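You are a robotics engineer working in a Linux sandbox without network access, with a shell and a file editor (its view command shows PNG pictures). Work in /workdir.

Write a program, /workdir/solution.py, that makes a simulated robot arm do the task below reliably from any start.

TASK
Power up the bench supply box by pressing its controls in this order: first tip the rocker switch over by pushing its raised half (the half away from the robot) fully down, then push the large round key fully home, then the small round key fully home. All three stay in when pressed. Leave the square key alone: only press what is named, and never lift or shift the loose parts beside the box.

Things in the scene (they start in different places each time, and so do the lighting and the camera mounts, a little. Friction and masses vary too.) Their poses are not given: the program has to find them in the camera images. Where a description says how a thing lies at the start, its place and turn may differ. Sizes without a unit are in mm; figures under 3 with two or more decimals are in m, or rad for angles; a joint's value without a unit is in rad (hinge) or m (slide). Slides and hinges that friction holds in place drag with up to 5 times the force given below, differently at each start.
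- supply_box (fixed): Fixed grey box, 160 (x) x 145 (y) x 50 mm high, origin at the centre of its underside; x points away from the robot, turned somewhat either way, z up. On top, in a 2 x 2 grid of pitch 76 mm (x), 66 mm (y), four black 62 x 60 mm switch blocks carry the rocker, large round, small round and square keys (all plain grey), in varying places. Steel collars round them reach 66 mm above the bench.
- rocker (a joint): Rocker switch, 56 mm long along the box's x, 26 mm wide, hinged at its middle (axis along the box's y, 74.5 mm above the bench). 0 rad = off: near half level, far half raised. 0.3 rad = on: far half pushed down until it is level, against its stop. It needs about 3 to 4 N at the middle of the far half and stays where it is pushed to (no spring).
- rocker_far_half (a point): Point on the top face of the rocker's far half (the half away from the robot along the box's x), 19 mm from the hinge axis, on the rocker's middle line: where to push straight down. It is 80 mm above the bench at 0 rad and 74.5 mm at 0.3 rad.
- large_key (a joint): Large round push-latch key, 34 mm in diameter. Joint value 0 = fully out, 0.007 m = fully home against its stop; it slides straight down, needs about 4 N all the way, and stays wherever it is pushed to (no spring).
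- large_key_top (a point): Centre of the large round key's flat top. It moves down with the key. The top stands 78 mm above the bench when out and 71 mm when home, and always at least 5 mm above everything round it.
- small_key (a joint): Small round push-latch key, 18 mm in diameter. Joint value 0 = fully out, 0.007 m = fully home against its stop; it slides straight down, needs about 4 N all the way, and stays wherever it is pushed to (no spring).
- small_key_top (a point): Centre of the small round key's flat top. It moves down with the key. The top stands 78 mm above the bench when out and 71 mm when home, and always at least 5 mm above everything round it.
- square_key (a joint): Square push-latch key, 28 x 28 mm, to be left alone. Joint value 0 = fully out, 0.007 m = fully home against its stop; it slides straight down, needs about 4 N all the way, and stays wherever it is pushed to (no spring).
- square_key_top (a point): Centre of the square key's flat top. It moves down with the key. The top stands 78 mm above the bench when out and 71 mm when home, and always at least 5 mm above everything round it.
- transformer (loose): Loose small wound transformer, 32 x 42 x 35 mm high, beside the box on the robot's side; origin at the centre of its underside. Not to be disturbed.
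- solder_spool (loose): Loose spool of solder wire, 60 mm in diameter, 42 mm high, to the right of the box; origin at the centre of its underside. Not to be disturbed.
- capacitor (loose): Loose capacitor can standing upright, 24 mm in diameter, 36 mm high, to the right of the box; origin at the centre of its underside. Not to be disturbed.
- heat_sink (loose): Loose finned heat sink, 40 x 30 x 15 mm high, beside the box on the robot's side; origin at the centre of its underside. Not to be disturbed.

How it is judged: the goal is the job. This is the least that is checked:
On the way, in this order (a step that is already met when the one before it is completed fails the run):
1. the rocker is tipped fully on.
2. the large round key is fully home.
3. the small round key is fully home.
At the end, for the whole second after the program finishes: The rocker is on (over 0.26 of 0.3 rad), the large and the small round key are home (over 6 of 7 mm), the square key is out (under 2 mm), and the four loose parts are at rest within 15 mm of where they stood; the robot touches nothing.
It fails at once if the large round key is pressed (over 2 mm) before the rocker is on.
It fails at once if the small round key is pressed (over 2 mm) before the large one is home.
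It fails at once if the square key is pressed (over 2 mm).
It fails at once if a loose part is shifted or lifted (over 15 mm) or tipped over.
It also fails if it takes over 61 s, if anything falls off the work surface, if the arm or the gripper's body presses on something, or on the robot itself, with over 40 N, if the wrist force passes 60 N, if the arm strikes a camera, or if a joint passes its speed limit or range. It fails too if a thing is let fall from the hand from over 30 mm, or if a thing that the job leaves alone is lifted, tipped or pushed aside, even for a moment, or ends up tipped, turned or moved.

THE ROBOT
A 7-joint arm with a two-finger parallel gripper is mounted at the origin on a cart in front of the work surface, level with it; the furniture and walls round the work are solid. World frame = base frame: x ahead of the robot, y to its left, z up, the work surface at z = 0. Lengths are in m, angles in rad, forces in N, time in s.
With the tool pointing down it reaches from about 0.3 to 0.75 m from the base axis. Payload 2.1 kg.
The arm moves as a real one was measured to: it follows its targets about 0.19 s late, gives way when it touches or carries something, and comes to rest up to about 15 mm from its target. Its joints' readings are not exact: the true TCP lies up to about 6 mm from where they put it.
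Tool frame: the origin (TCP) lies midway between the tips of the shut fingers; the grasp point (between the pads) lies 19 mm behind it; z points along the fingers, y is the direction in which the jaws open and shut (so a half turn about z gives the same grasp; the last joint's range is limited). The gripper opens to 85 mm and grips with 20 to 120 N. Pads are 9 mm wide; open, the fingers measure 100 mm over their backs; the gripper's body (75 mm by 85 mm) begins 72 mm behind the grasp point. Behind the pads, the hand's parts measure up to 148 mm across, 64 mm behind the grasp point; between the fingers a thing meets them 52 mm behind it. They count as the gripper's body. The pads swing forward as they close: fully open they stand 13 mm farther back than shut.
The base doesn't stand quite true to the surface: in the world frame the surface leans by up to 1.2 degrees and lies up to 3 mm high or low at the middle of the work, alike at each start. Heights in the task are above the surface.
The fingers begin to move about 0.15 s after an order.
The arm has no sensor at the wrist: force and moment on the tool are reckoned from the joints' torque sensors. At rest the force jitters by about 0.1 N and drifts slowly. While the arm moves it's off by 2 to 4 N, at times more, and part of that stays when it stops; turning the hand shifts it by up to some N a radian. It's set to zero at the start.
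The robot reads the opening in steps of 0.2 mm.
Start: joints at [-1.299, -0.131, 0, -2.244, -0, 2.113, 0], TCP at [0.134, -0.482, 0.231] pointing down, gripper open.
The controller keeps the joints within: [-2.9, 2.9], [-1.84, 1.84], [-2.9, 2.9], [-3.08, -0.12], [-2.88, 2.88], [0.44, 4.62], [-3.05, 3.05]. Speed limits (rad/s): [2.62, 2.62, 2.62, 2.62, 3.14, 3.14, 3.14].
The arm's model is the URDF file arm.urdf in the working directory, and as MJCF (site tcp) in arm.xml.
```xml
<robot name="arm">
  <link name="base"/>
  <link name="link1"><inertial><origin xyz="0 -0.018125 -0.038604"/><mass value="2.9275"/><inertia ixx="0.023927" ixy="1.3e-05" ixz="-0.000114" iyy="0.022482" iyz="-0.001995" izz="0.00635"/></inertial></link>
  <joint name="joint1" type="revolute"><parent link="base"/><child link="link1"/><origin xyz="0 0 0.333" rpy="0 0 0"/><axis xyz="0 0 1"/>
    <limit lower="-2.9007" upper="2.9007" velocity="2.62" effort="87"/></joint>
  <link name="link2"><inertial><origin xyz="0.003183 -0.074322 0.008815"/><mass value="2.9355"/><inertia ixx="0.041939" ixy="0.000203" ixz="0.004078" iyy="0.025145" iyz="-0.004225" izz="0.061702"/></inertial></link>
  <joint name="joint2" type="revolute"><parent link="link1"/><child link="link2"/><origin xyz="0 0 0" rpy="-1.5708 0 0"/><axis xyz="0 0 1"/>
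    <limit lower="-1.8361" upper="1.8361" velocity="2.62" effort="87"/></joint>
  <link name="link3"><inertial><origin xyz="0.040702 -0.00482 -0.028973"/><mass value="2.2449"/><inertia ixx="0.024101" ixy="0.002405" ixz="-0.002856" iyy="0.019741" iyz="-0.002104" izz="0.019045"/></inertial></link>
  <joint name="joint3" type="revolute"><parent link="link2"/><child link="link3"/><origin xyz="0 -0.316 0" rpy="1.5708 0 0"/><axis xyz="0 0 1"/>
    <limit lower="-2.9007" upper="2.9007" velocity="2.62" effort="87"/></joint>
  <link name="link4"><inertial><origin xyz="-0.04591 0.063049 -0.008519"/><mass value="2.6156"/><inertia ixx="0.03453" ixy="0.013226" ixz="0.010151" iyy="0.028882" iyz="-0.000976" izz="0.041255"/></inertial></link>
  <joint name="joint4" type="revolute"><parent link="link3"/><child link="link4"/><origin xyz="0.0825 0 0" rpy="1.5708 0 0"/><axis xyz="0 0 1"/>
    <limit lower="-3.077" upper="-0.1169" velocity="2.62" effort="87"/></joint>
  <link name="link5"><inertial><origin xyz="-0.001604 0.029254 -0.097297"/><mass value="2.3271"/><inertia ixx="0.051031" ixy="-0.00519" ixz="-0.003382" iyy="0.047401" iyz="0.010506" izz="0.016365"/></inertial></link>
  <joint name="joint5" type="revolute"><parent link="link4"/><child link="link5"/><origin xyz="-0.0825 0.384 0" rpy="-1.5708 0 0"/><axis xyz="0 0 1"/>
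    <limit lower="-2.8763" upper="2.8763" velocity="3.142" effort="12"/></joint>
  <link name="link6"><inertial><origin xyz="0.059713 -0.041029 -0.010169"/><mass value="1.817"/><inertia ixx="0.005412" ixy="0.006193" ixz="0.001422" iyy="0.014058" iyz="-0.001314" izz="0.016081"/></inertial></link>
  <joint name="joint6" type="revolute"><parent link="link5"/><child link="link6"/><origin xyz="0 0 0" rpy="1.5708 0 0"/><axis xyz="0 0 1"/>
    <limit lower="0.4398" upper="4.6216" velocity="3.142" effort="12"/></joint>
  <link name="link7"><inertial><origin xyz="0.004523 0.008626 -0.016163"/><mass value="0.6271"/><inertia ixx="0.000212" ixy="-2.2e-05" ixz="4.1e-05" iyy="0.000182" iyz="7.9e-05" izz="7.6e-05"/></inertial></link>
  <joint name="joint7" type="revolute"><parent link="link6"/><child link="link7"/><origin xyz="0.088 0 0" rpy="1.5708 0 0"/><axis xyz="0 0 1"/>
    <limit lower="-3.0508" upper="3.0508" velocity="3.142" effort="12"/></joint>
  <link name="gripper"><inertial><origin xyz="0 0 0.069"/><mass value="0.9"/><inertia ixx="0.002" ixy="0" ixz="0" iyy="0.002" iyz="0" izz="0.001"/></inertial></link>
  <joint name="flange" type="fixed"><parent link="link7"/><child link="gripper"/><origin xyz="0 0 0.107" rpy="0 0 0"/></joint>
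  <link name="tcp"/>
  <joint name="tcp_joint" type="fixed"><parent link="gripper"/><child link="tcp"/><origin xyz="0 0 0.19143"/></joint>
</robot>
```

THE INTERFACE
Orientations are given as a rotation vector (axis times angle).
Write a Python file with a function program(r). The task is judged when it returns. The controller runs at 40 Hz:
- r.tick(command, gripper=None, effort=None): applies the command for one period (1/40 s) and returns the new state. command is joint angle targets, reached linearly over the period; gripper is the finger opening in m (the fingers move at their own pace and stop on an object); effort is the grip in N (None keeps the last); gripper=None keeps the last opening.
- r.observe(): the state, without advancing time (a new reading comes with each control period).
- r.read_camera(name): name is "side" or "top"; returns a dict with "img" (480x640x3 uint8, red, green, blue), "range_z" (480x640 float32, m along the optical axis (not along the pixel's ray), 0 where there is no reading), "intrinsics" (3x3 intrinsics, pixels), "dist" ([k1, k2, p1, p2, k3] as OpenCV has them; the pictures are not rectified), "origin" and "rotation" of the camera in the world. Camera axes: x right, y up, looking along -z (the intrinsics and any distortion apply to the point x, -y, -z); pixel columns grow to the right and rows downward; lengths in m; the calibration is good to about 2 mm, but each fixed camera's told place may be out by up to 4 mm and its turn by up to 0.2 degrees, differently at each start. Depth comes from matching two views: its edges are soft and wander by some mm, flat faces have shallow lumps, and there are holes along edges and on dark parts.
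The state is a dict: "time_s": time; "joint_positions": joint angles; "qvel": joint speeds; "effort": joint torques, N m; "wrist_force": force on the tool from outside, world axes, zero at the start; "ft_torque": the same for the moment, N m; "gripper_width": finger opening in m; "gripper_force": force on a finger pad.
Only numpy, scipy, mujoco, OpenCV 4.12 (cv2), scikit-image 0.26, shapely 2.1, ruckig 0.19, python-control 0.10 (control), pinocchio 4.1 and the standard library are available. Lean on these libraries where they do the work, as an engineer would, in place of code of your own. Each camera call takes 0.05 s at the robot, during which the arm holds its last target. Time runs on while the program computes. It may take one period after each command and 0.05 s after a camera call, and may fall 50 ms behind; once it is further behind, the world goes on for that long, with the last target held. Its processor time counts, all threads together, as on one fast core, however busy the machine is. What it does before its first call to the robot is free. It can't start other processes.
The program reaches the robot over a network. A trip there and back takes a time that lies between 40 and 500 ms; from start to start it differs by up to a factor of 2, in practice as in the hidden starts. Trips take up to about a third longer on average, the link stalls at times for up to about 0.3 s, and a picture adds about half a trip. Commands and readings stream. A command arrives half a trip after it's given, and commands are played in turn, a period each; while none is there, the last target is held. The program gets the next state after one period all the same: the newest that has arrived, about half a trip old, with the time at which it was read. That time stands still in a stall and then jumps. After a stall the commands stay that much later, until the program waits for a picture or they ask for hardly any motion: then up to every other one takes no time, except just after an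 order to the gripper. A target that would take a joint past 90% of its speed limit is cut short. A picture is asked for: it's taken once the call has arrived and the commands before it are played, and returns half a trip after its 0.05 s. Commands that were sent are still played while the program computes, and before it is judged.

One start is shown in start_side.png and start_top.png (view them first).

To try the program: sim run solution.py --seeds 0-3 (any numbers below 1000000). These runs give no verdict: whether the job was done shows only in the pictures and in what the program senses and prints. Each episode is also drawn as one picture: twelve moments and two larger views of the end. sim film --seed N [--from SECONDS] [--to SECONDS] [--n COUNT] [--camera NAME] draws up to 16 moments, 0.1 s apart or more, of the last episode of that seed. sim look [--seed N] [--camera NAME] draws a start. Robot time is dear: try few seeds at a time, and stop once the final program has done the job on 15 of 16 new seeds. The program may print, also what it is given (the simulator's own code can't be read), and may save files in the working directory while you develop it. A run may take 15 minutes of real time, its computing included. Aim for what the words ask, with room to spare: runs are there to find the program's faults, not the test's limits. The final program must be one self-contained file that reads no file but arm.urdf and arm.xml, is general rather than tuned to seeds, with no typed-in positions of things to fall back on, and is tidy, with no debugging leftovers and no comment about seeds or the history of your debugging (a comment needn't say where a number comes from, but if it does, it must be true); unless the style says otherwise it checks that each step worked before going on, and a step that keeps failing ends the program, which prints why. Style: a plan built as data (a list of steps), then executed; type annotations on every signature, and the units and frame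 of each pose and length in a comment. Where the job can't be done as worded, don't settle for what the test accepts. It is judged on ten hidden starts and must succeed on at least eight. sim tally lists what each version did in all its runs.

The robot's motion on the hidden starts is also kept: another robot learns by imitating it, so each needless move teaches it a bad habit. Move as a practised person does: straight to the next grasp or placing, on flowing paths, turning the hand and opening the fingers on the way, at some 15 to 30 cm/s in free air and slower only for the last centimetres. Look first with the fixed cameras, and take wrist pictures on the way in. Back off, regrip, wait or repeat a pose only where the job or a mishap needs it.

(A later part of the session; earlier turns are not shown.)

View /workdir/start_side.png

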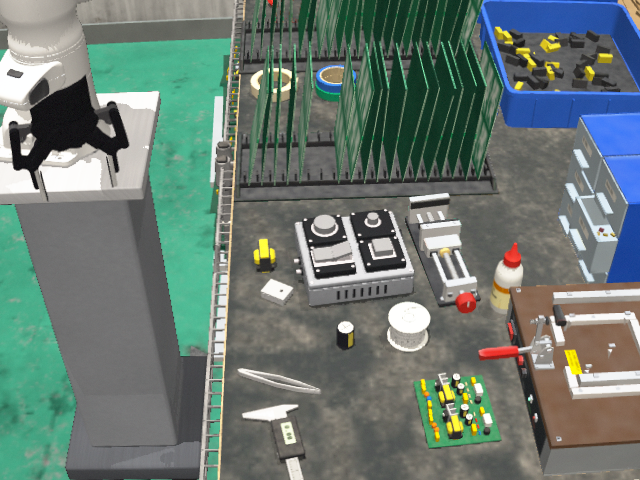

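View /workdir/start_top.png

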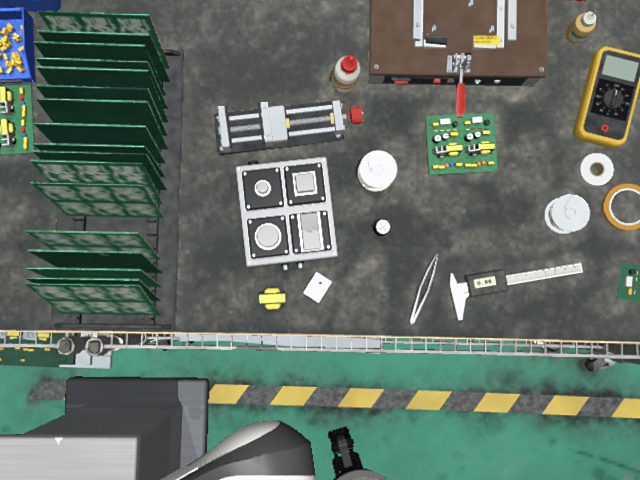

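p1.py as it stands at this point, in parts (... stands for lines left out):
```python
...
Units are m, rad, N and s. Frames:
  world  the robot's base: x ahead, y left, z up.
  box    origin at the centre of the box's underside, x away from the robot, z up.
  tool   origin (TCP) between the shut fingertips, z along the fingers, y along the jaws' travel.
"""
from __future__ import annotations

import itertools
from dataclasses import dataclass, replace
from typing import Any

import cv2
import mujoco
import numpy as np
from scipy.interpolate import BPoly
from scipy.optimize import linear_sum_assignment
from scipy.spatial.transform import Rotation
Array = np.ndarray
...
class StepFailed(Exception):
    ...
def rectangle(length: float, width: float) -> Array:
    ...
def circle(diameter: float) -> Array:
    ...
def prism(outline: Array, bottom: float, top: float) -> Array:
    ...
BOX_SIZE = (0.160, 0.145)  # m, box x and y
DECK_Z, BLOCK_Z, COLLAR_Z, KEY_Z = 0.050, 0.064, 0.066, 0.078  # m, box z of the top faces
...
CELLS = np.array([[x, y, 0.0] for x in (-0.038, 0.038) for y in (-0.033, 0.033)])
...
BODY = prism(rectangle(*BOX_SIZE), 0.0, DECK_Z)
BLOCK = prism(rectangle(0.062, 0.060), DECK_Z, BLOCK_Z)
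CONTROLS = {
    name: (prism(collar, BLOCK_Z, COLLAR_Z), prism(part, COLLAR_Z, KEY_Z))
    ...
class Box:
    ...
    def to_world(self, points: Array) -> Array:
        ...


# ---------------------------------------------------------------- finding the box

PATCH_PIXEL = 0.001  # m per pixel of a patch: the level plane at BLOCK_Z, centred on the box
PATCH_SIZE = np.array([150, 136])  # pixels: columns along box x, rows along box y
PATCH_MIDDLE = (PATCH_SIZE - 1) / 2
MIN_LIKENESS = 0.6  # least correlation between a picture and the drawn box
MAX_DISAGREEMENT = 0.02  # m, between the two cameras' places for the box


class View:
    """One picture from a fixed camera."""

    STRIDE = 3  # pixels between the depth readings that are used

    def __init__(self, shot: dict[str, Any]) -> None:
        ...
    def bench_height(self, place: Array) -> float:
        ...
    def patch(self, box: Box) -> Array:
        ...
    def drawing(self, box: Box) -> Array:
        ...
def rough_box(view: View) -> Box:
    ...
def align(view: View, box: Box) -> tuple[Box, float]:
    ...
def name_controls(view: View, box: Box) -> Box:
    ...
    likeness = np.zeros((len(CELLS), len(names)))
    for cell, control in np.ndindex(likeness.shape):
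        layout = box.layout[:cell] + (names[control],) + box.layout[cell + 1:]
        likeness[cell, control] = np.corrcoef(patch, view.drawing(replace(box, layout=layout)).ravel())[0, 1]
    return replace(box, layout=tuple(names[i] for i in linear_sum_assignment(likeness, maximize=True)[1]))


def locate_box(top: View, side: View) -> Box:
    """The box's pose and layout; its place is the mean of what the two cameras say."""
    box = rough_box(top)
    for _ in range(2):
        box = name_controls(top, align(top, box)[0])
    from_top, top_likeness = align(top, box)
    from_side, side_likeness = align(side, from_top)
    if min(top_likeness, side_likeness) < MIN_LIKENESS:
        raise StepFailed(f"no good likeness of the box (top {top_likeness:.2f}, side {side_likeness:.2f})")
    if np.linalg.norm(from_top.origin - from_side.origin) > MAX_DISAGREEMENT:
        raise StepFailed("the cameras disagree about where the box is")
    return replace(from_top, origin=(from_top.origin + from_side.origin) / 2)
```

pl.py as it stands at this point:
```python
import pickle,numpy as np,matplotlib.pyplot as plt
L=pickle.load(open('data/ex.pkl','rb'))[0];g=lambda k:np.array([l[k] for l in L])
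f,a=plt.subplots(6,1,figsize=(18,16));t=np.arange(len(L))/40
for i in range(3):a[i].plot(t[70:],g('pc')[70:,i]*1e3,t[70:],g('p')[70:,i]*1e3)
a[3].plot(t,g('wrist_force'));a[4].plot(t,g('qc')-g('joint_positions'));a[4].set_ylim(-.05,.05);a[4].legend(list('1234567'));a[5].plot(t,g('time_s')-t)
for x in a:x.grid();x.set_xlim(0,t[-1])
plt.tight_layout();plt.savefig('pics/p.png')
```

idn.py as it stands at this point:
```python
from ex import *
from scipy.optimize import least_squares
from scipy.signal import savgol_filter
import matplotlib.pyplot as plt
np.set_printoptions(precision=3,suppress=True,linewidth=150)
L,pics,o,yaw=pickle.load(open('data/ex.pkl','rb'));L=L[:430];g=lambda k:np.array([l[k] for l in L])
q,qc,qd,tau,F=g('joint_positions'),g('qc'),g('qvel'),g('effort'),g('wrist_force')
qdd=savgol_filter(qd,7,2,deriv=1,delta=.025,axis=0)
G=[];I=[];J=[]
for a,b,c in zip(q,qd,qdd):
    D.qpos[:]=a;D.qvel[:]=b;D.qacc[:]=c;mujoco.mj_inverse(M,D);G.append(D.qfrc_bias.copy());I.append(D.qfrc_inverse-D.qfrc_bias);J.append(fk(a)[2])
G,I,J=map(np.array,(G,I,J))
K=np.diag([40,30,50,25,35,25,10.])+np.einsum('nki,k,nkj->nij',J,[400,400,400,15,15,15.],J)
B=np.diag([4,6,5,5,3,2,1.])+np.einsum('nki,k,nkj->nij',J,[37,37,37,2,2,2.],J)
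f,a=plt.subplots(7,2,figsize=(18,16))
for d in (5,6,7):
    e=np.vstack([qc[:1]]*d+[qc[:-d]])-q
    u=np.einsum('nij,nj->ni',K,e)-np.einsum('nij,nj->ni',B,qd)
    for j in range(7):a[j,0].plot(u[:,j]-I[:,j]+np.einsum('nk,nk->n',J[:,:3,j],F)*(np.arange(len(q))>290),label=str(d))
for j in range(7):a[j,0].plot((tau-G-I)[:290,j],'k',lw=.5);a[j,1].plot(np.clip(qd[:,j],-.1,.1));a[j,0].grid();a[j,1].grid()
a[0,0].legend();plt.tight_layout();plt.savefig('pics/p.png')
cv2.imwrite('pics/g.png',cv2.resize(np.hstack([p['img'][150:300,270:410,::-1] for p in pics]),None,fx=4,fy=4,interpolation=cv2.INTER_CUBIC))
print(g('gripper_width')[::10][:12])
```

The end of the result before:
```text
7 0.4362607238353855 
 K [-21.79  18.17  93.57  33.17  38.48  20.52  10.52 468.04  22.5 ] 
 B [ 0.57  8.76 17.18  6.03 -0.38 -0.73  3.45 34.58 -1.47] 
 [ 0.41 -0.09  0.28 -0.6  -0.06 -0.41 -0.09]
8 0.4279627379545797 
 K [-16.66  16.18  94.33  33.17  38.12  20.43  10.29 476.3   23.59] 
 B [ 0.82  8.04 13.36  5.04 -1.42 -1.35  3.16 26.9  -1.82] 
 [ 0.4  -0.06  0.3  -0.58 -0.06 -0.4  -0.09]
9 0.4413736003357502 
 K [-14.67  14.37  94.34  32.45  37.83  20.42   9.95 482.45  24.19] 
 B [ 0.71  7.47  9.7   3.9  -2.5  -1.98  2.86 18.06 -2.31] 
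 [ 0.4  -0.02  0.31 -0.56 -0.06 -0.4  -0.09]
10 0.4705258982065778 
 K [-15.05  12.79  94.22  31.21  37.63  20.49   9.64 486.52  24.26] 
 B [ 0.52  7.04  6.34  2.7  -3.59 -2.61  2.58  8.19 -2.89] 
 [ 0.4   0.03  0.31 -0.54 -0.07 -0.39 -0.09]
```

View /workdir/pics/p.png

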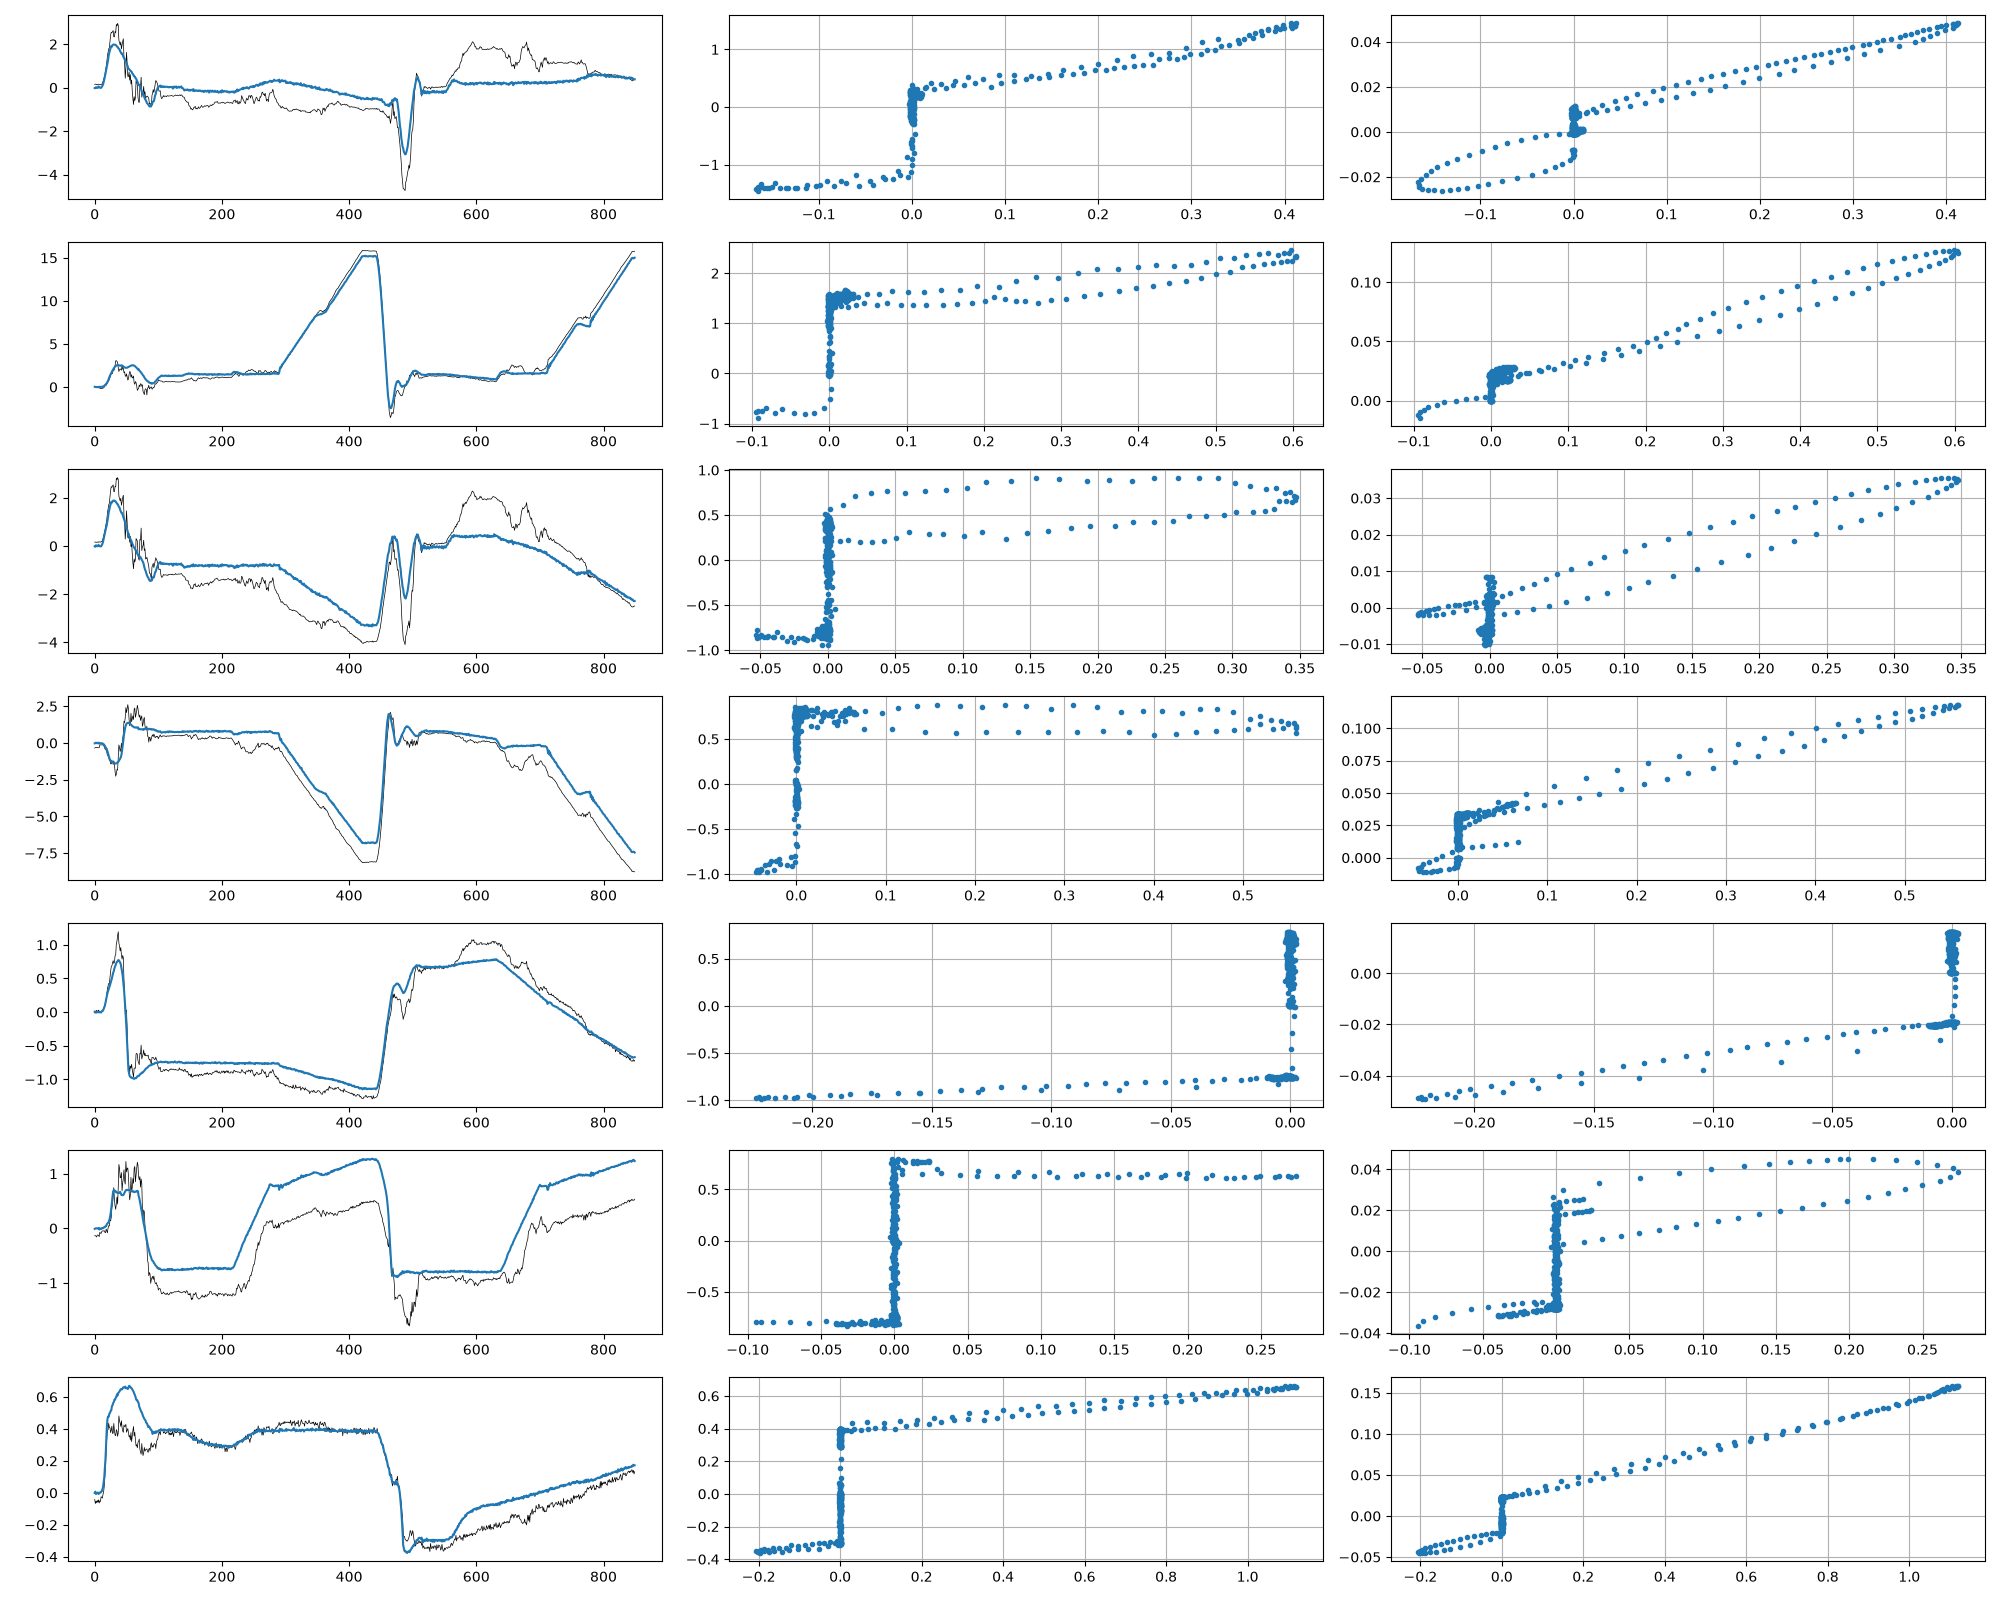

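```bash
cd /workdir; python - <<'E'
s=open('p1.py').read()
s=s.replace("import itertools\n","from collections import deque\n")
s=s.replace('''def locate_box(top: View, side: View) -> Box:
    """The box's pose and layout; its place is the mean of what the two cameras say."""''','''def fuse(sightings: list[tuple[View, Box]]) -> Array:
    """The box's origin (m, world) that best fits all sightings, trusting direction more than depth."""
    weight_sum, weighted = np.zeros((3, 3)), np.zeros(3)
    for view, box in sightings:
        ray = box.origin - view.origin
        weight = np.eye(3) - (1 - DEPTH_WEIGHT) * np.outer(ray, ray) / (ray @ ray)
        weight_sum += weight
        weighted += weight @ box.origin
    return np.linalg.solve(weight_sum, weighted)


def locate_box(top: View, side: View) -> Box:
    """The box's pose and the layout of its controls."""''')
s=s.replace("origin=(from_top.origin + from_side.origin) / 2)","origin=fuse([(top, from_top), (side, from_side)]))")
s=s.replace("MAX_DISAGREEMENT = 0.02  # m, between the two cameras' places for the box\n","MAX_DISAGREEMENT = 0.025  # m, between the two cameras' places for the box\nDEPTH_WEIGHT = 0.3  # trust in a camera along its ray, as a share of that across it\n").replace("MIN_LIKENESS = 0.6","MIN_LIKENESS = 0.5")
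s+='''
# ---------------------------------------------------------------- moving the arm

PERIOD = 1 / 40  # s
USED_JOINTS = [0, 1, 3, 4, 5, 6]  # the third joint stays put, which keeps the elbow up
# The arm behaves as springs and dampers to its targets, at the joints and at the flange.
JOINT_SPRINGS = np.diag([40, 30, 50, 25, 35, 25, 10])  # N m/rad
JOINT_DAMPERS = np.diag([4, 6, 5, 5, 3, 2, 1])  # N m s/rad
FLANGE_SPRINGS = np.diag([400, 400, 400, 15, 15, 15])  # N/m and N m/rad, world axes
FLANGE_DAMPERS = np.diag([37, 37, 37, 2, 2, 2])  # N s/m and N m s/rad, world axes
FRICTION_FORWARD = np.array([0.30, 1.50, 0.50, 0.80, 0.80, 0.75, 0.39])  # N m
FRICTION_BACKWARD = np.array([1.20, 0.75, 0.85, 0.90, 0.76, 0.80, 0.30])  # N m
FRICTION_BLEND = 0.015  # rad/s, over which the allowance for friction changes side
TRIM_RATE = 1.5  # 1/s, at which the TCP's distance from its path is corrected
TRIM_LIMIT = 0.012  # m, along each world axis
GRIP = 30.0  # N, holding the fingers shut


@dataclass(frozen=True)
class Reading:
    time: float  # s
    tip: Array  # m, world: the TCP
    velocity: Array  # m/s, world
    force: Array  # N, world, on the tool


class Arm:
    """Leads the TCP along paths, setting the joint targets off to make up for lag and friction."""

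    def __init__(self, robot: Any) -> None:
        self.robot = robot
        self.model = mujoco.MjModel.from_xml_path("arm.xml")
        self.model.opt.gravity[:] = 0  # the robot carries its own weight
        self.data = mujoco.MjData(self.model)
        state = robot.observe()
        self.joints = np.array(state["joint_positions"])  # rad, as wanted
        self.joint_speeds = np.zeros(7)  # rad/s, as wanted
        self.tip, self.turn, _ = self.kinematics(self.joints)  # wanted TCP pose: m and rotation, world
        self.trail = deque([self.tip], maxlen=40)  # m, world: where the TCP was wanted of late
        self.trim = np.zeros(3)  # m, world: correction added to the path
        self.readings: list[Reading] = []
        self.record(state)

    def kinematics(self, joints: Array) -> tuple[Array, Rotation, Array]:
        """The TCP's place (m), orientation and Jacobian, all in the world frame."""
        self.data.qpos[:] = joints
        mujoco.mj_kinematics(self.model, self.data)
        mujoco.mj_comPos(self.model, self.data)
        tcp, jacobian = self.data.site("tcp"), np.zeros((6, 7))
        mujoco.mj_jacSite(self.model, self.data, jacobian[:3], jacobian[3:], tcp.id)
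        return tcp.xpos.copy(), Rotation.from_matrix(tcp.xmat.reshape(3, 3)), jacobian

    def solve(self, tip: Array, turn: Rotation) -> Array:
        """Joint angles for a TCP pose (m and rotation, world) close to the present one."""
        joints = self.joints.copy()
        for _ in range(2):
            place, facing, jacobian = self.kinematics(joints)
            error = np.r_[tip - place, (turn * facing.inv()).as_rotvec()]
            joints[USED_JOINTS] += np.linalg.solve(jacobian[:, USED_JOINTS], error)
        return joints

    def targets(self, speeds: Array, accelerations: Array, push: float) -> Array:
        """Joint targets that give this motion at the wanted angles, plus a push (N, world -z)."""
        jacobian, flange = self.kinematics(self.joints)[2], np.zeros((6, 7))
        mujoco.mj_jacBody(self.model, self.data, flange[:3], flange[3:], self.model.body("gripper").id)
        self.data.qvel[:], self.data.qacc[:] = speeds, accelerations
        mujoco.mj_inverse(self.model, self.data)
        forward = (1 + np.tanh(speeds / FRICTION_BLEND)) / 2
        torques = (self.data.qfrc_inverse - push * jacobian[2]
                   + (JOINT_DAMPERS + flange.T @ FLANGE_DAMPERS @ flange) @ speeds
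                   + forward * FRICTION_FORWARD - (1 - forward) * FRICTION_BACKWARD)
        targets = self.joints + np.linalg.solve(JOINT_SPRINGS + flange.T @ FLANGE_SPRINGS @ flange, torques)
        targets[USED_JOINTS] += np.linalg.solve(jacobian[:, USED_JOINTS], np.r_[self.trim, 0, 0, 0])
        return targets

    def record(self, state: dict[str, Any]) -> bool:
        """Keep a state as a reading; False if it is an old one, as in a stall of the link."""
        if self.readings and state["time_s"] <= self.readings[-1].time:
            return False
        tip, _, jacobian = self.kinematics(state["joint_positions"])
        self.readings.append(
            Reading(state["time_s"], tip, jacobian[:3] @ state["qvel"], np.array(state["wrist_force"])))
        return True

    def shut_fingers(self) -> None:
        """Give the order; the fingers close while the arm moves on."""
        self.record(self.robot.tick(self.joints, gripper=0.0, effort=GRIP))

    def advance(self, tip: Array, turn: Rotation, push: float = 0.0) -> bool:
        """One period towards a TCP pose (m and rotation, world); True if a new reading came."""
        joints = self.solve(tip, turn)
        speeds = (joints - self.joints) / PERIOD
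        targets = self.targets((speeds + self.joint_speeds) / 2, (speeds - self.joint_speeds) / PERIOD, push)
        self.joints, self.joint_speeds, self.tip, self.turn = joints, speeds, tip, turn
        self.trail.append(tip)
        return self.record(self.robot.tick(targets))

    def off_path(self) -> Array:
        """From the measured TCP to the nearest point of its recent path (m, world), whatever the delay."""
        trail = np.array(self.trail) - self.readings[-1].tip
        starts, legs = trail[:-1], np.diff(trail, axis=0)
        shares = np.clip(-np.sum(starts * legs, axis=1) / (np.sum(legs ** 2, axis=1) + 1e-12), 0, 1)
        gaps = starts + shares[:, None] * legs
        return gaps[np.argmin(np.linalg.norm(gaps, axis=1))]

    def follow(self, path: list[tuple[Array, Rotation]], free_above: float) -> None:
        """Pass a TCP pose each period, correcting the course while above free_above (m, world z)."""
        for tip, turn in path:
            if self.advance(tip, turn) and self.readings[-1].tip[2] > free_above:
                self.trim = np.clip(self.trim + TRIM_RATE * PERIOD * self.off_path(), -TRIM_LIMIT, TRIM_LIMIT)


TRAVEL_SPEED = 0.20  # m/s, mean over a long move
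HOP_TIME = 0.9  # s, least for the move to a control
HOP_RISE = 0.035  # m, world z, of a hop's crest above the next control
LANDING = 0.016  # m, world z, above the control: from here the fingertips go straight down
LANDING_SPEED = 0.035  # m/s
OVERRUN = 0.010  # m, world z, that the path goes on below the control's expected top
BRAKE_TIME = 0.15  # s


def ease(share: Array) -> Array:
    """Minimum-jerk rise from 0 to 1."""
    share = np.clip(share, 0, 1)
    return share ** 3 * (10 - 15 * share + 6 * share ** 2)


def periods(duration: float) -> Array:
    """The end time (s) of each control period in a duration."""
    return np.minimum(np.arange(1, np.ceil(duration / PERIOD) + 1) * PERIOD, duration)


def path_onto(start: Array, start_turn: Rotation, goal: Array, goal_turn: Rotation) -> list[tuple[Array, Rotation]]:
    """TCP poses (m and rotation, world): one arc that ends going slowly straight down through the goal."""
    gate = goal + [0, 0, LANDING]  # m, world
    travel = max(HOP_TIME, np.linalg.norm(gate - start) / TRAVEL_SPEED)  # s
    landing = (LANDING + OVERRUN) / LANDING_SPEED - BRAKE_TIME / 2  # s
    knots = [  # s, then height (m) and speed (m/s) along world z
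        (0.0, start[2], 0.0),
        (travel, gate[2], -LANDING_SPEED),
        (travel + landing, gate[2] - landing * LANDING_SPEED, -LANDING_SPEED),
        (travel + landing + BRAKE_TIME, goal[2] - OVERRUN, 0.0),
    ]
    lift_off = 0.0  # s of rising before moving sideways
    if start[2] < goal[2] + HOP_RISE:
        knots.insert(1, (travel / 2, goal[2] + HOP_RISE, 0.0))
        lift_off = travel / 8
    heights = BPoly.from_derivatives([knot[0] for knot in knots], [[z, speed, 0] for _, z, speed in knots])
    times = periods(knots[-1][0])
    swing = (goal_turn * start_turn.inv()).as_rotvec()  # rad, world
    return [(np.r_[start[:2] + share * (goal - start)[:2], z], Rotation.from_rotvec(share * swing) * start_turn)
            for share, z in zip(ease((times - lift_off) / (travel - lift_off)), heights(times))]


# ---------------------------------------------------------------- pushing

HOME_FORCE = 25.0  # N: more than the stiffest control drags with, so only its stop holds this
PUSH_LIMIT = 36.0  # N, which the ordered push levels off towards
PUSH_TIME_CONSTANT = 0.7  # s
PUSH_TIMEOUT = 4.0  # s
RELEASE_TIME = 0.25  # s
TOUCH_FORCE = 2.0  # N
RESTING_SPEED = 0.005  # m/s


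def push_to_stop(arm: Arm, idle_force: float) -> float:
    """Push ever harder until held still, and let go; gives the height reached (m, world z)."""
    push, stop = 0.0, None
    for time in periods(PUSH_TIMEOUT):
        push = PUSH_LIMIT * (1 - np.exp(-time / PUSH_TIME_CONSTANT))
        arm.advance(arm.tip, arm.turn, push)
        if all(reading.force[2] - idle_force > HOME_FORCE and abs(reading.velocity[2]) < RESTING_SPEED
               for reading in arm.readings[-3:]):
            stop = float(arm.readings[-1].tip[2])
            break
    for time in periods(RELEASE_TIME):
        arm.advance(arm.tip, arm.turn, push * (1 - time / RELEASE_TIME))
    if stop is None:
        raise StepFailed("the fingertips met no firm stop")
    return stop


def first_touch(readings: list[Reading], idle_force: float) -> float:
    """The greatest height (m, world z) at which something under the fingertips slowed them."""
    return max((float(reading.tip[2]) for reading in readings
                if reading.force[2] - idle_force > TOUCH_FORCE and abs(reading.velocity[2]) < 0.6 * LANDING_SPEED),
               default=-np.inf)


# ---------------------------------------------------------------- the plan

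ATTEMPTS = 3
HEIGHT_DOUBT = 0.012  # m, world z, between a height seen by the cameras and one felt by the arm
STOP_TOLERANCE = 0.003  # m, world z, between a stop's height and that foretold by the stop before it


@dataclass
class Job:
    """What the steps share."""

    arm: Arm
    box: Box | None = None
    felt_offset: float | None = None  # m, world z: the last stop as felt, less its height as seen
    step_start: int = 0  # index of the present step's first reading


@dataclass(frozen=True)
class Look:
    """Find the box with the fixed cameras, then start shutting the fingers."""

    name: str

    def run(self, job: Job) -> None:
        top, side = [job.arm.robot.read_camera(camera) for camera in ("top", "side")]
        job.box = locate_box(View(top), View(side))
        job.arm.shut_fingers()
        print(f"box at {job.box.origin.round(3)} m, turned {job.box.yaw:.2f} rad")


@dataclass(frozen=True)
class Press:
    """Push a control down, and check that it gave way and stopped where its stop is."""

    name: str
    ahead: float  # m, box x, from the middle of the control's cell to where it is pushed
    top: float  # m, box z of that point before the push
    home: float  # m, box z of that point at the stop
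    least_stroke: float  # m, world z, that the fingertips must be felt to push it

    def run(self, job: Job) -> None:
        arm, box = job.arm, job.box
        goal = box.to_world(CELLS[box.layout.index(self.name)] + [self.ahead, 0, self.top])  # m, world
        # World orientation: fingers down, with the hand's wide side along the box's x.
        turn = Rotation.from_euler("xz", [np.pi, box.yaw - np.pi / 2])
        free_above = goal[2] + HEIGHT_DOUBT  # m, world z
        arm.follow(path_onto(arm.tip, arm.turn, goal, turn), free_above)

        in_air = [i for i in range(job.step_start, len(arm.readings)) if arm.readings[i].tip[2] > free_above]
        if not in_air:
            raise StepFailed("the fingertips were not seen to rise clear")
        idle_force = float(np.median([arm.readings[i].force[2] for i in in_air[-8:]]))  # N, world z
        stop = push_to_stop(arm, idle_force)

        landed = [reading for reading in arm.readings[in_air[0]:] if reading.tip[2] < free_above]
        stroke = first_touch(landed, idle_force) - stop  # m, over all attempts at this control
        offset = stop - (box.origin[2] + self.home)  # m, world z
        expected, tolerance = (0.0, HEIGHT_DOUBT) if job.felt_offset is None else (job.felt_offset, STOP_TOLERANCE)
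        if abs(offset - expected) > tolerance:
            raise StepFailed(f"the fingertips stopped {1000 * (offset - expected):+.1f} mm from its home height")
        if stroke < self.least_stroke:
            raise StepFailed(f"it gave way by only {1000 * stroke:.1f} mm")
        job.felt_offset = offset
        print(f"{self.name}: pushed {1000 * stroke:.1f} mm to its stop, {1000 * offset:+.1f} mm from the height seen")


@dataclass(frozen=True)
class Withdraw:
    """Lift the fingertips straight up, and check that they are clear."""

    name: str
    height: float  # m, box z
    duration: float  # s

    def run(self, job: Job) -> None:
        arm = job.arm
        goal = np.r_[arm.tip[:2], job.box.origin[2] + self.height]  # m, world
        clear = goal[2] - HEIGHT_DOUBT  # m, world z
        shares = ease(periods(self.duration) / self.duration)
        arm.follow([(arm.tip + share * (goal - arm.tip), arm.turn) for share in shares], clear)
        for _ in periods(READING_TIMEOUT):
            if arm.readings[-1].tip[2] > clear:
                return
            arm.advance(arm.tip, arm.turn)
        raise StepFailed("the hand did not come clear of the box")


WITHDRAW = Withdraw("withdraw", height=0.135, duration=0.65)
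PLAN: list[Look | Press | Withdraw] = [
    Look("find the box"),
    Press("rocker", ahead=0.019, top=0.080, home=0.0745, least_stroke=0.003),
    Press("large key", ahead=0.0, top=KEY_Z, home=0.071, least_stroke=0.005),
    Press("small key", ahead=0.0, top=KEY_Z, home=0.071, least_stroke=0.005),
    WITHDRAW,
]


def carry_out(step: Look | Press | Withdraw, job: Job) -> bool:
    """Run a step until its check passes; False if it keeps failing."""
    job.step_start = len(job.arm.readings)
    for attempt in range(1, ATTEMPTS + 1):
        try:
            step.run(job)
            return True
        except StepFailed as reason:
            print(f"{step.name}: attempt {attempt} of {ATTEMPTS} failed: {reason}")
    return False


def program(r: Any) -> None:
    job = Job(Arm(r))
    for step in PLAN:
        if not carry_out(step, job):
            if isinstance(step, Press):
                carry_out(WITHDRAW, job)
            print(f"stopped: the step '{step.name}' kept failing")
            return
    print("done: rocker on, large key home, small key home")
'''
s=s.replace("ATTEMPTS = 3\n","ATTEMPTS = 3\nREADING_TIMEOUT = 1.5  # s, for the readings to catch up with the commands\n")
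open('solution.py','w').write(s)
E
cat > tail.py <<'E'

import pickle
_program=program;_adv=Arm.advance;LOG=[];PICS=[];KEY=[]
def adv(self,tip,turn,push=0.):
    f=_adv(self,tip,turn,push);x=self.readings[-1]
    LOG.append(dict(self.robot.s,qc=self.robot.qc,pc=tip,p=x.tip,v=x.velocity,push=push,trim=self.trim.copy(),qr=self.joints));return f
Arm.advance=adv
_w=Withdraw.run
def w(self,job):
    job.arm.robot.read_camera('side');KEY.append((job.box.origin,job.box.yaw,job.box.layout));_w(self,job)
Withdraw.run=w
class Wr:
    def __init__(s,r):s.r=r;s.observe=r.observe
    def tick(s,q,**k):s.qc=q;s.s=s.r.tick(q,**k);return s.s
    def read_camera(s,n):PICS.append(s.r.read_camera(n));return PICS[-1]
def program(r):
    w=Wr(r);_program(w);w.read_camera('side');n=int(PICS[0]['origin'][0]*1e7);print('log',n)
    pickle.dump((LOG,PICS,KEY),open(f'data/r{n}.pkl','wb'))
E
cat > pl2.py <<'E'
import pickle,re,numpy as np,matplotlib.pyplot as plt
from solution import *
ids=re.findall(r'log (\d+)',open('out.txt').read());n=len(ids)
f,a=plt.subplots(4,min(n,4),figsize=(22,14),squeeze=False);ims=[]
for c,i in enumerate(ids):
    L,P,K=pickle.load(open(f'data/r{i}.pkl','rb'));g=lambda k:np.array([l[k] for l in L]);t=np.arange(len(L))/40
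    push=g('push');pk=[k for k in range(1,len(L)-1) if push[k]>push[k-1] and push[k]>push[k+1]]
    print(i,[(((g('p')-g('pc'))[k,:2]*1e3).round(1).tolist()) for k in pk],'width',g('gripper_width')[100:].max(),'vmax',np.linalg.norm(g('v'),axis=1).max().round(2),'stall',np.diff(g('time_s'))[:pk[-1]].max().round(2))
    if c<4:
        for k in pk:
            s=slice(k-90,k+30)
            for j,col in((0,'r'),(1,'g')):a[0,c].plot(t[s],(g('p')[s,j]-g('pc')[k,j])*1e3,col)
        a[0,c].plot(t,g('trim')*1e3,':');a[0,c].set_ylim(-8,8)
        a[1,c].plot(t,g('pc')[:,2]*1e3,t,g('p')[:,2]*1e3);a[1,c].set_ylim(60,130);a[2,c].plot(t,g('wrist_force'),t,push);a[3,c].plot(t,g('v')[:,2]);a[3,c].set_ylim(-.12,.05)
        for x in a[:,c]:x.grid();x.set_xlim(1,t[-1])
    b=Box(*K[0]);row=[]
    def pr(s,p):
        V=View(s);return cv2.projectPoints(((p-V.origin)@V.axes).reshape(1,3),np.zeros(3),np.zeros(3),V.intrinsics,V.dist)[0].ravel().astype(int)
    u,v=pr(P[1],b.to_world(np.array([0,0,.07])))
    for s in(P[1],P[-1]):row.append(cv2.resize(s['img'][v-45:v+45,u-60:u+60,::-1],None,fx=3,fy=3,interpolation=cv2.INTER_CUBIC))
    u,v=pr(P[1],b.to_world(CELLS[b.layout.index('small key')]+[0,0,.071]))
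    row.append(cv2.resize(P[-2]['img'][v-22:v+18,u-20:u+20,::-1],(270,270),interpolation=cv2.INTER_CUBIC));ims.append(np.hstack(row))
plt.tight_layout();plt.savefig('pics/p.png')
if n%2:ims.append(ims[0]*0)
cv2.imwrite('pics/g.png',np.vstack([np.hstack(ims[i:i+2]) for i in range(0,n,2)]))
E
cat solution.py tail.py > dev.py; sim run dev.py --seeds 1-3 | tee out.txt; python pl2.py
```

View /workdir/pics/p.png

View /workdir/pics/g.png

```text
seed 1: ran (13.09 s)
  peaks (forces smoothed over 0.04 s; joint_speed as a share of its limit): {'wrist_N': 30.0, 'joint_speed': 0.25}
  printed:
    box at [ 0.49  -0.317 -0.001] m, turned 0.13 rad
    rocker: pushed 8.0 mm to its stop, +3.4 mm from the height seen
    large key: pushed 7.8 mm to its stop, +3.0 mm from the height seen
    small key: pushed 7.7 mm to its stop, +3.5 mm from the height seen
    done: rocker on, large key home, small key home
    log 3655352
seed 2: ran (13.28 s)
  peaks (forces smoothed over 0.04 s; joint_speed as a share of its limit): {'wrist_N': 28.4, 'joint_speed': 0.35}
  printed:
    box at [ 0.483 -0.412  0.004] m, turned -0.32 rad
    rocker: pushed 8.1 mm to its stop, -1.4 mm from the height seen
    large key: pushed 7.5 mm to its stop, -1.6 mm from the height seen
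    small key: pushed 8.1 mm to its stop, -0.9 mm from the height seen
    done: rocker on, large key home, small key home
    log 3501137
seed 3: ran (12.86 s)
  peaks (forces smoothed over 0.04 s; joint_speed as a share of its limit): {'wrist_N': 29.4, 'joint_speed': 0.34}
  printed:
    box at [ 0.5   -0.403 -0.002] m, turned 0.11 rad
    rocker: pushed 7.3 mm to its stop, +4.5 mm from the height seen
    large key: pushed 7.4 mm to its stop, +5.3 mm from the height seen
    small key: pushed 7.4 mm to its stop, +4.6 mm from the height seen
    done: rocker on, large key home, small key home
    log 3655862
seed 1 drawn, picture: /workdir/pics/film_12_1.png
seed 2 drawn, picture: /workdir/pics/film_12_2.png
seed 3 drawn, picture: /workdir/pics/film_12_3.png
3 run
3655352 [[1.3, 0.7], [-0.6, -0.4], [-0.3, 1.1]] width 0.0 vmax 0.37 stall 0.03
3501137 [[0.9, -0.4], [-0.4, 0.5], [-0.7, 1.6]] width 0.0 vmax 0.37 stall 0.03
3655862 [[1.3, 0.6], [-0.7, 1.5], [-0.9, -0.8]] width 0.0 vmax 0.37 stall 0.03
```

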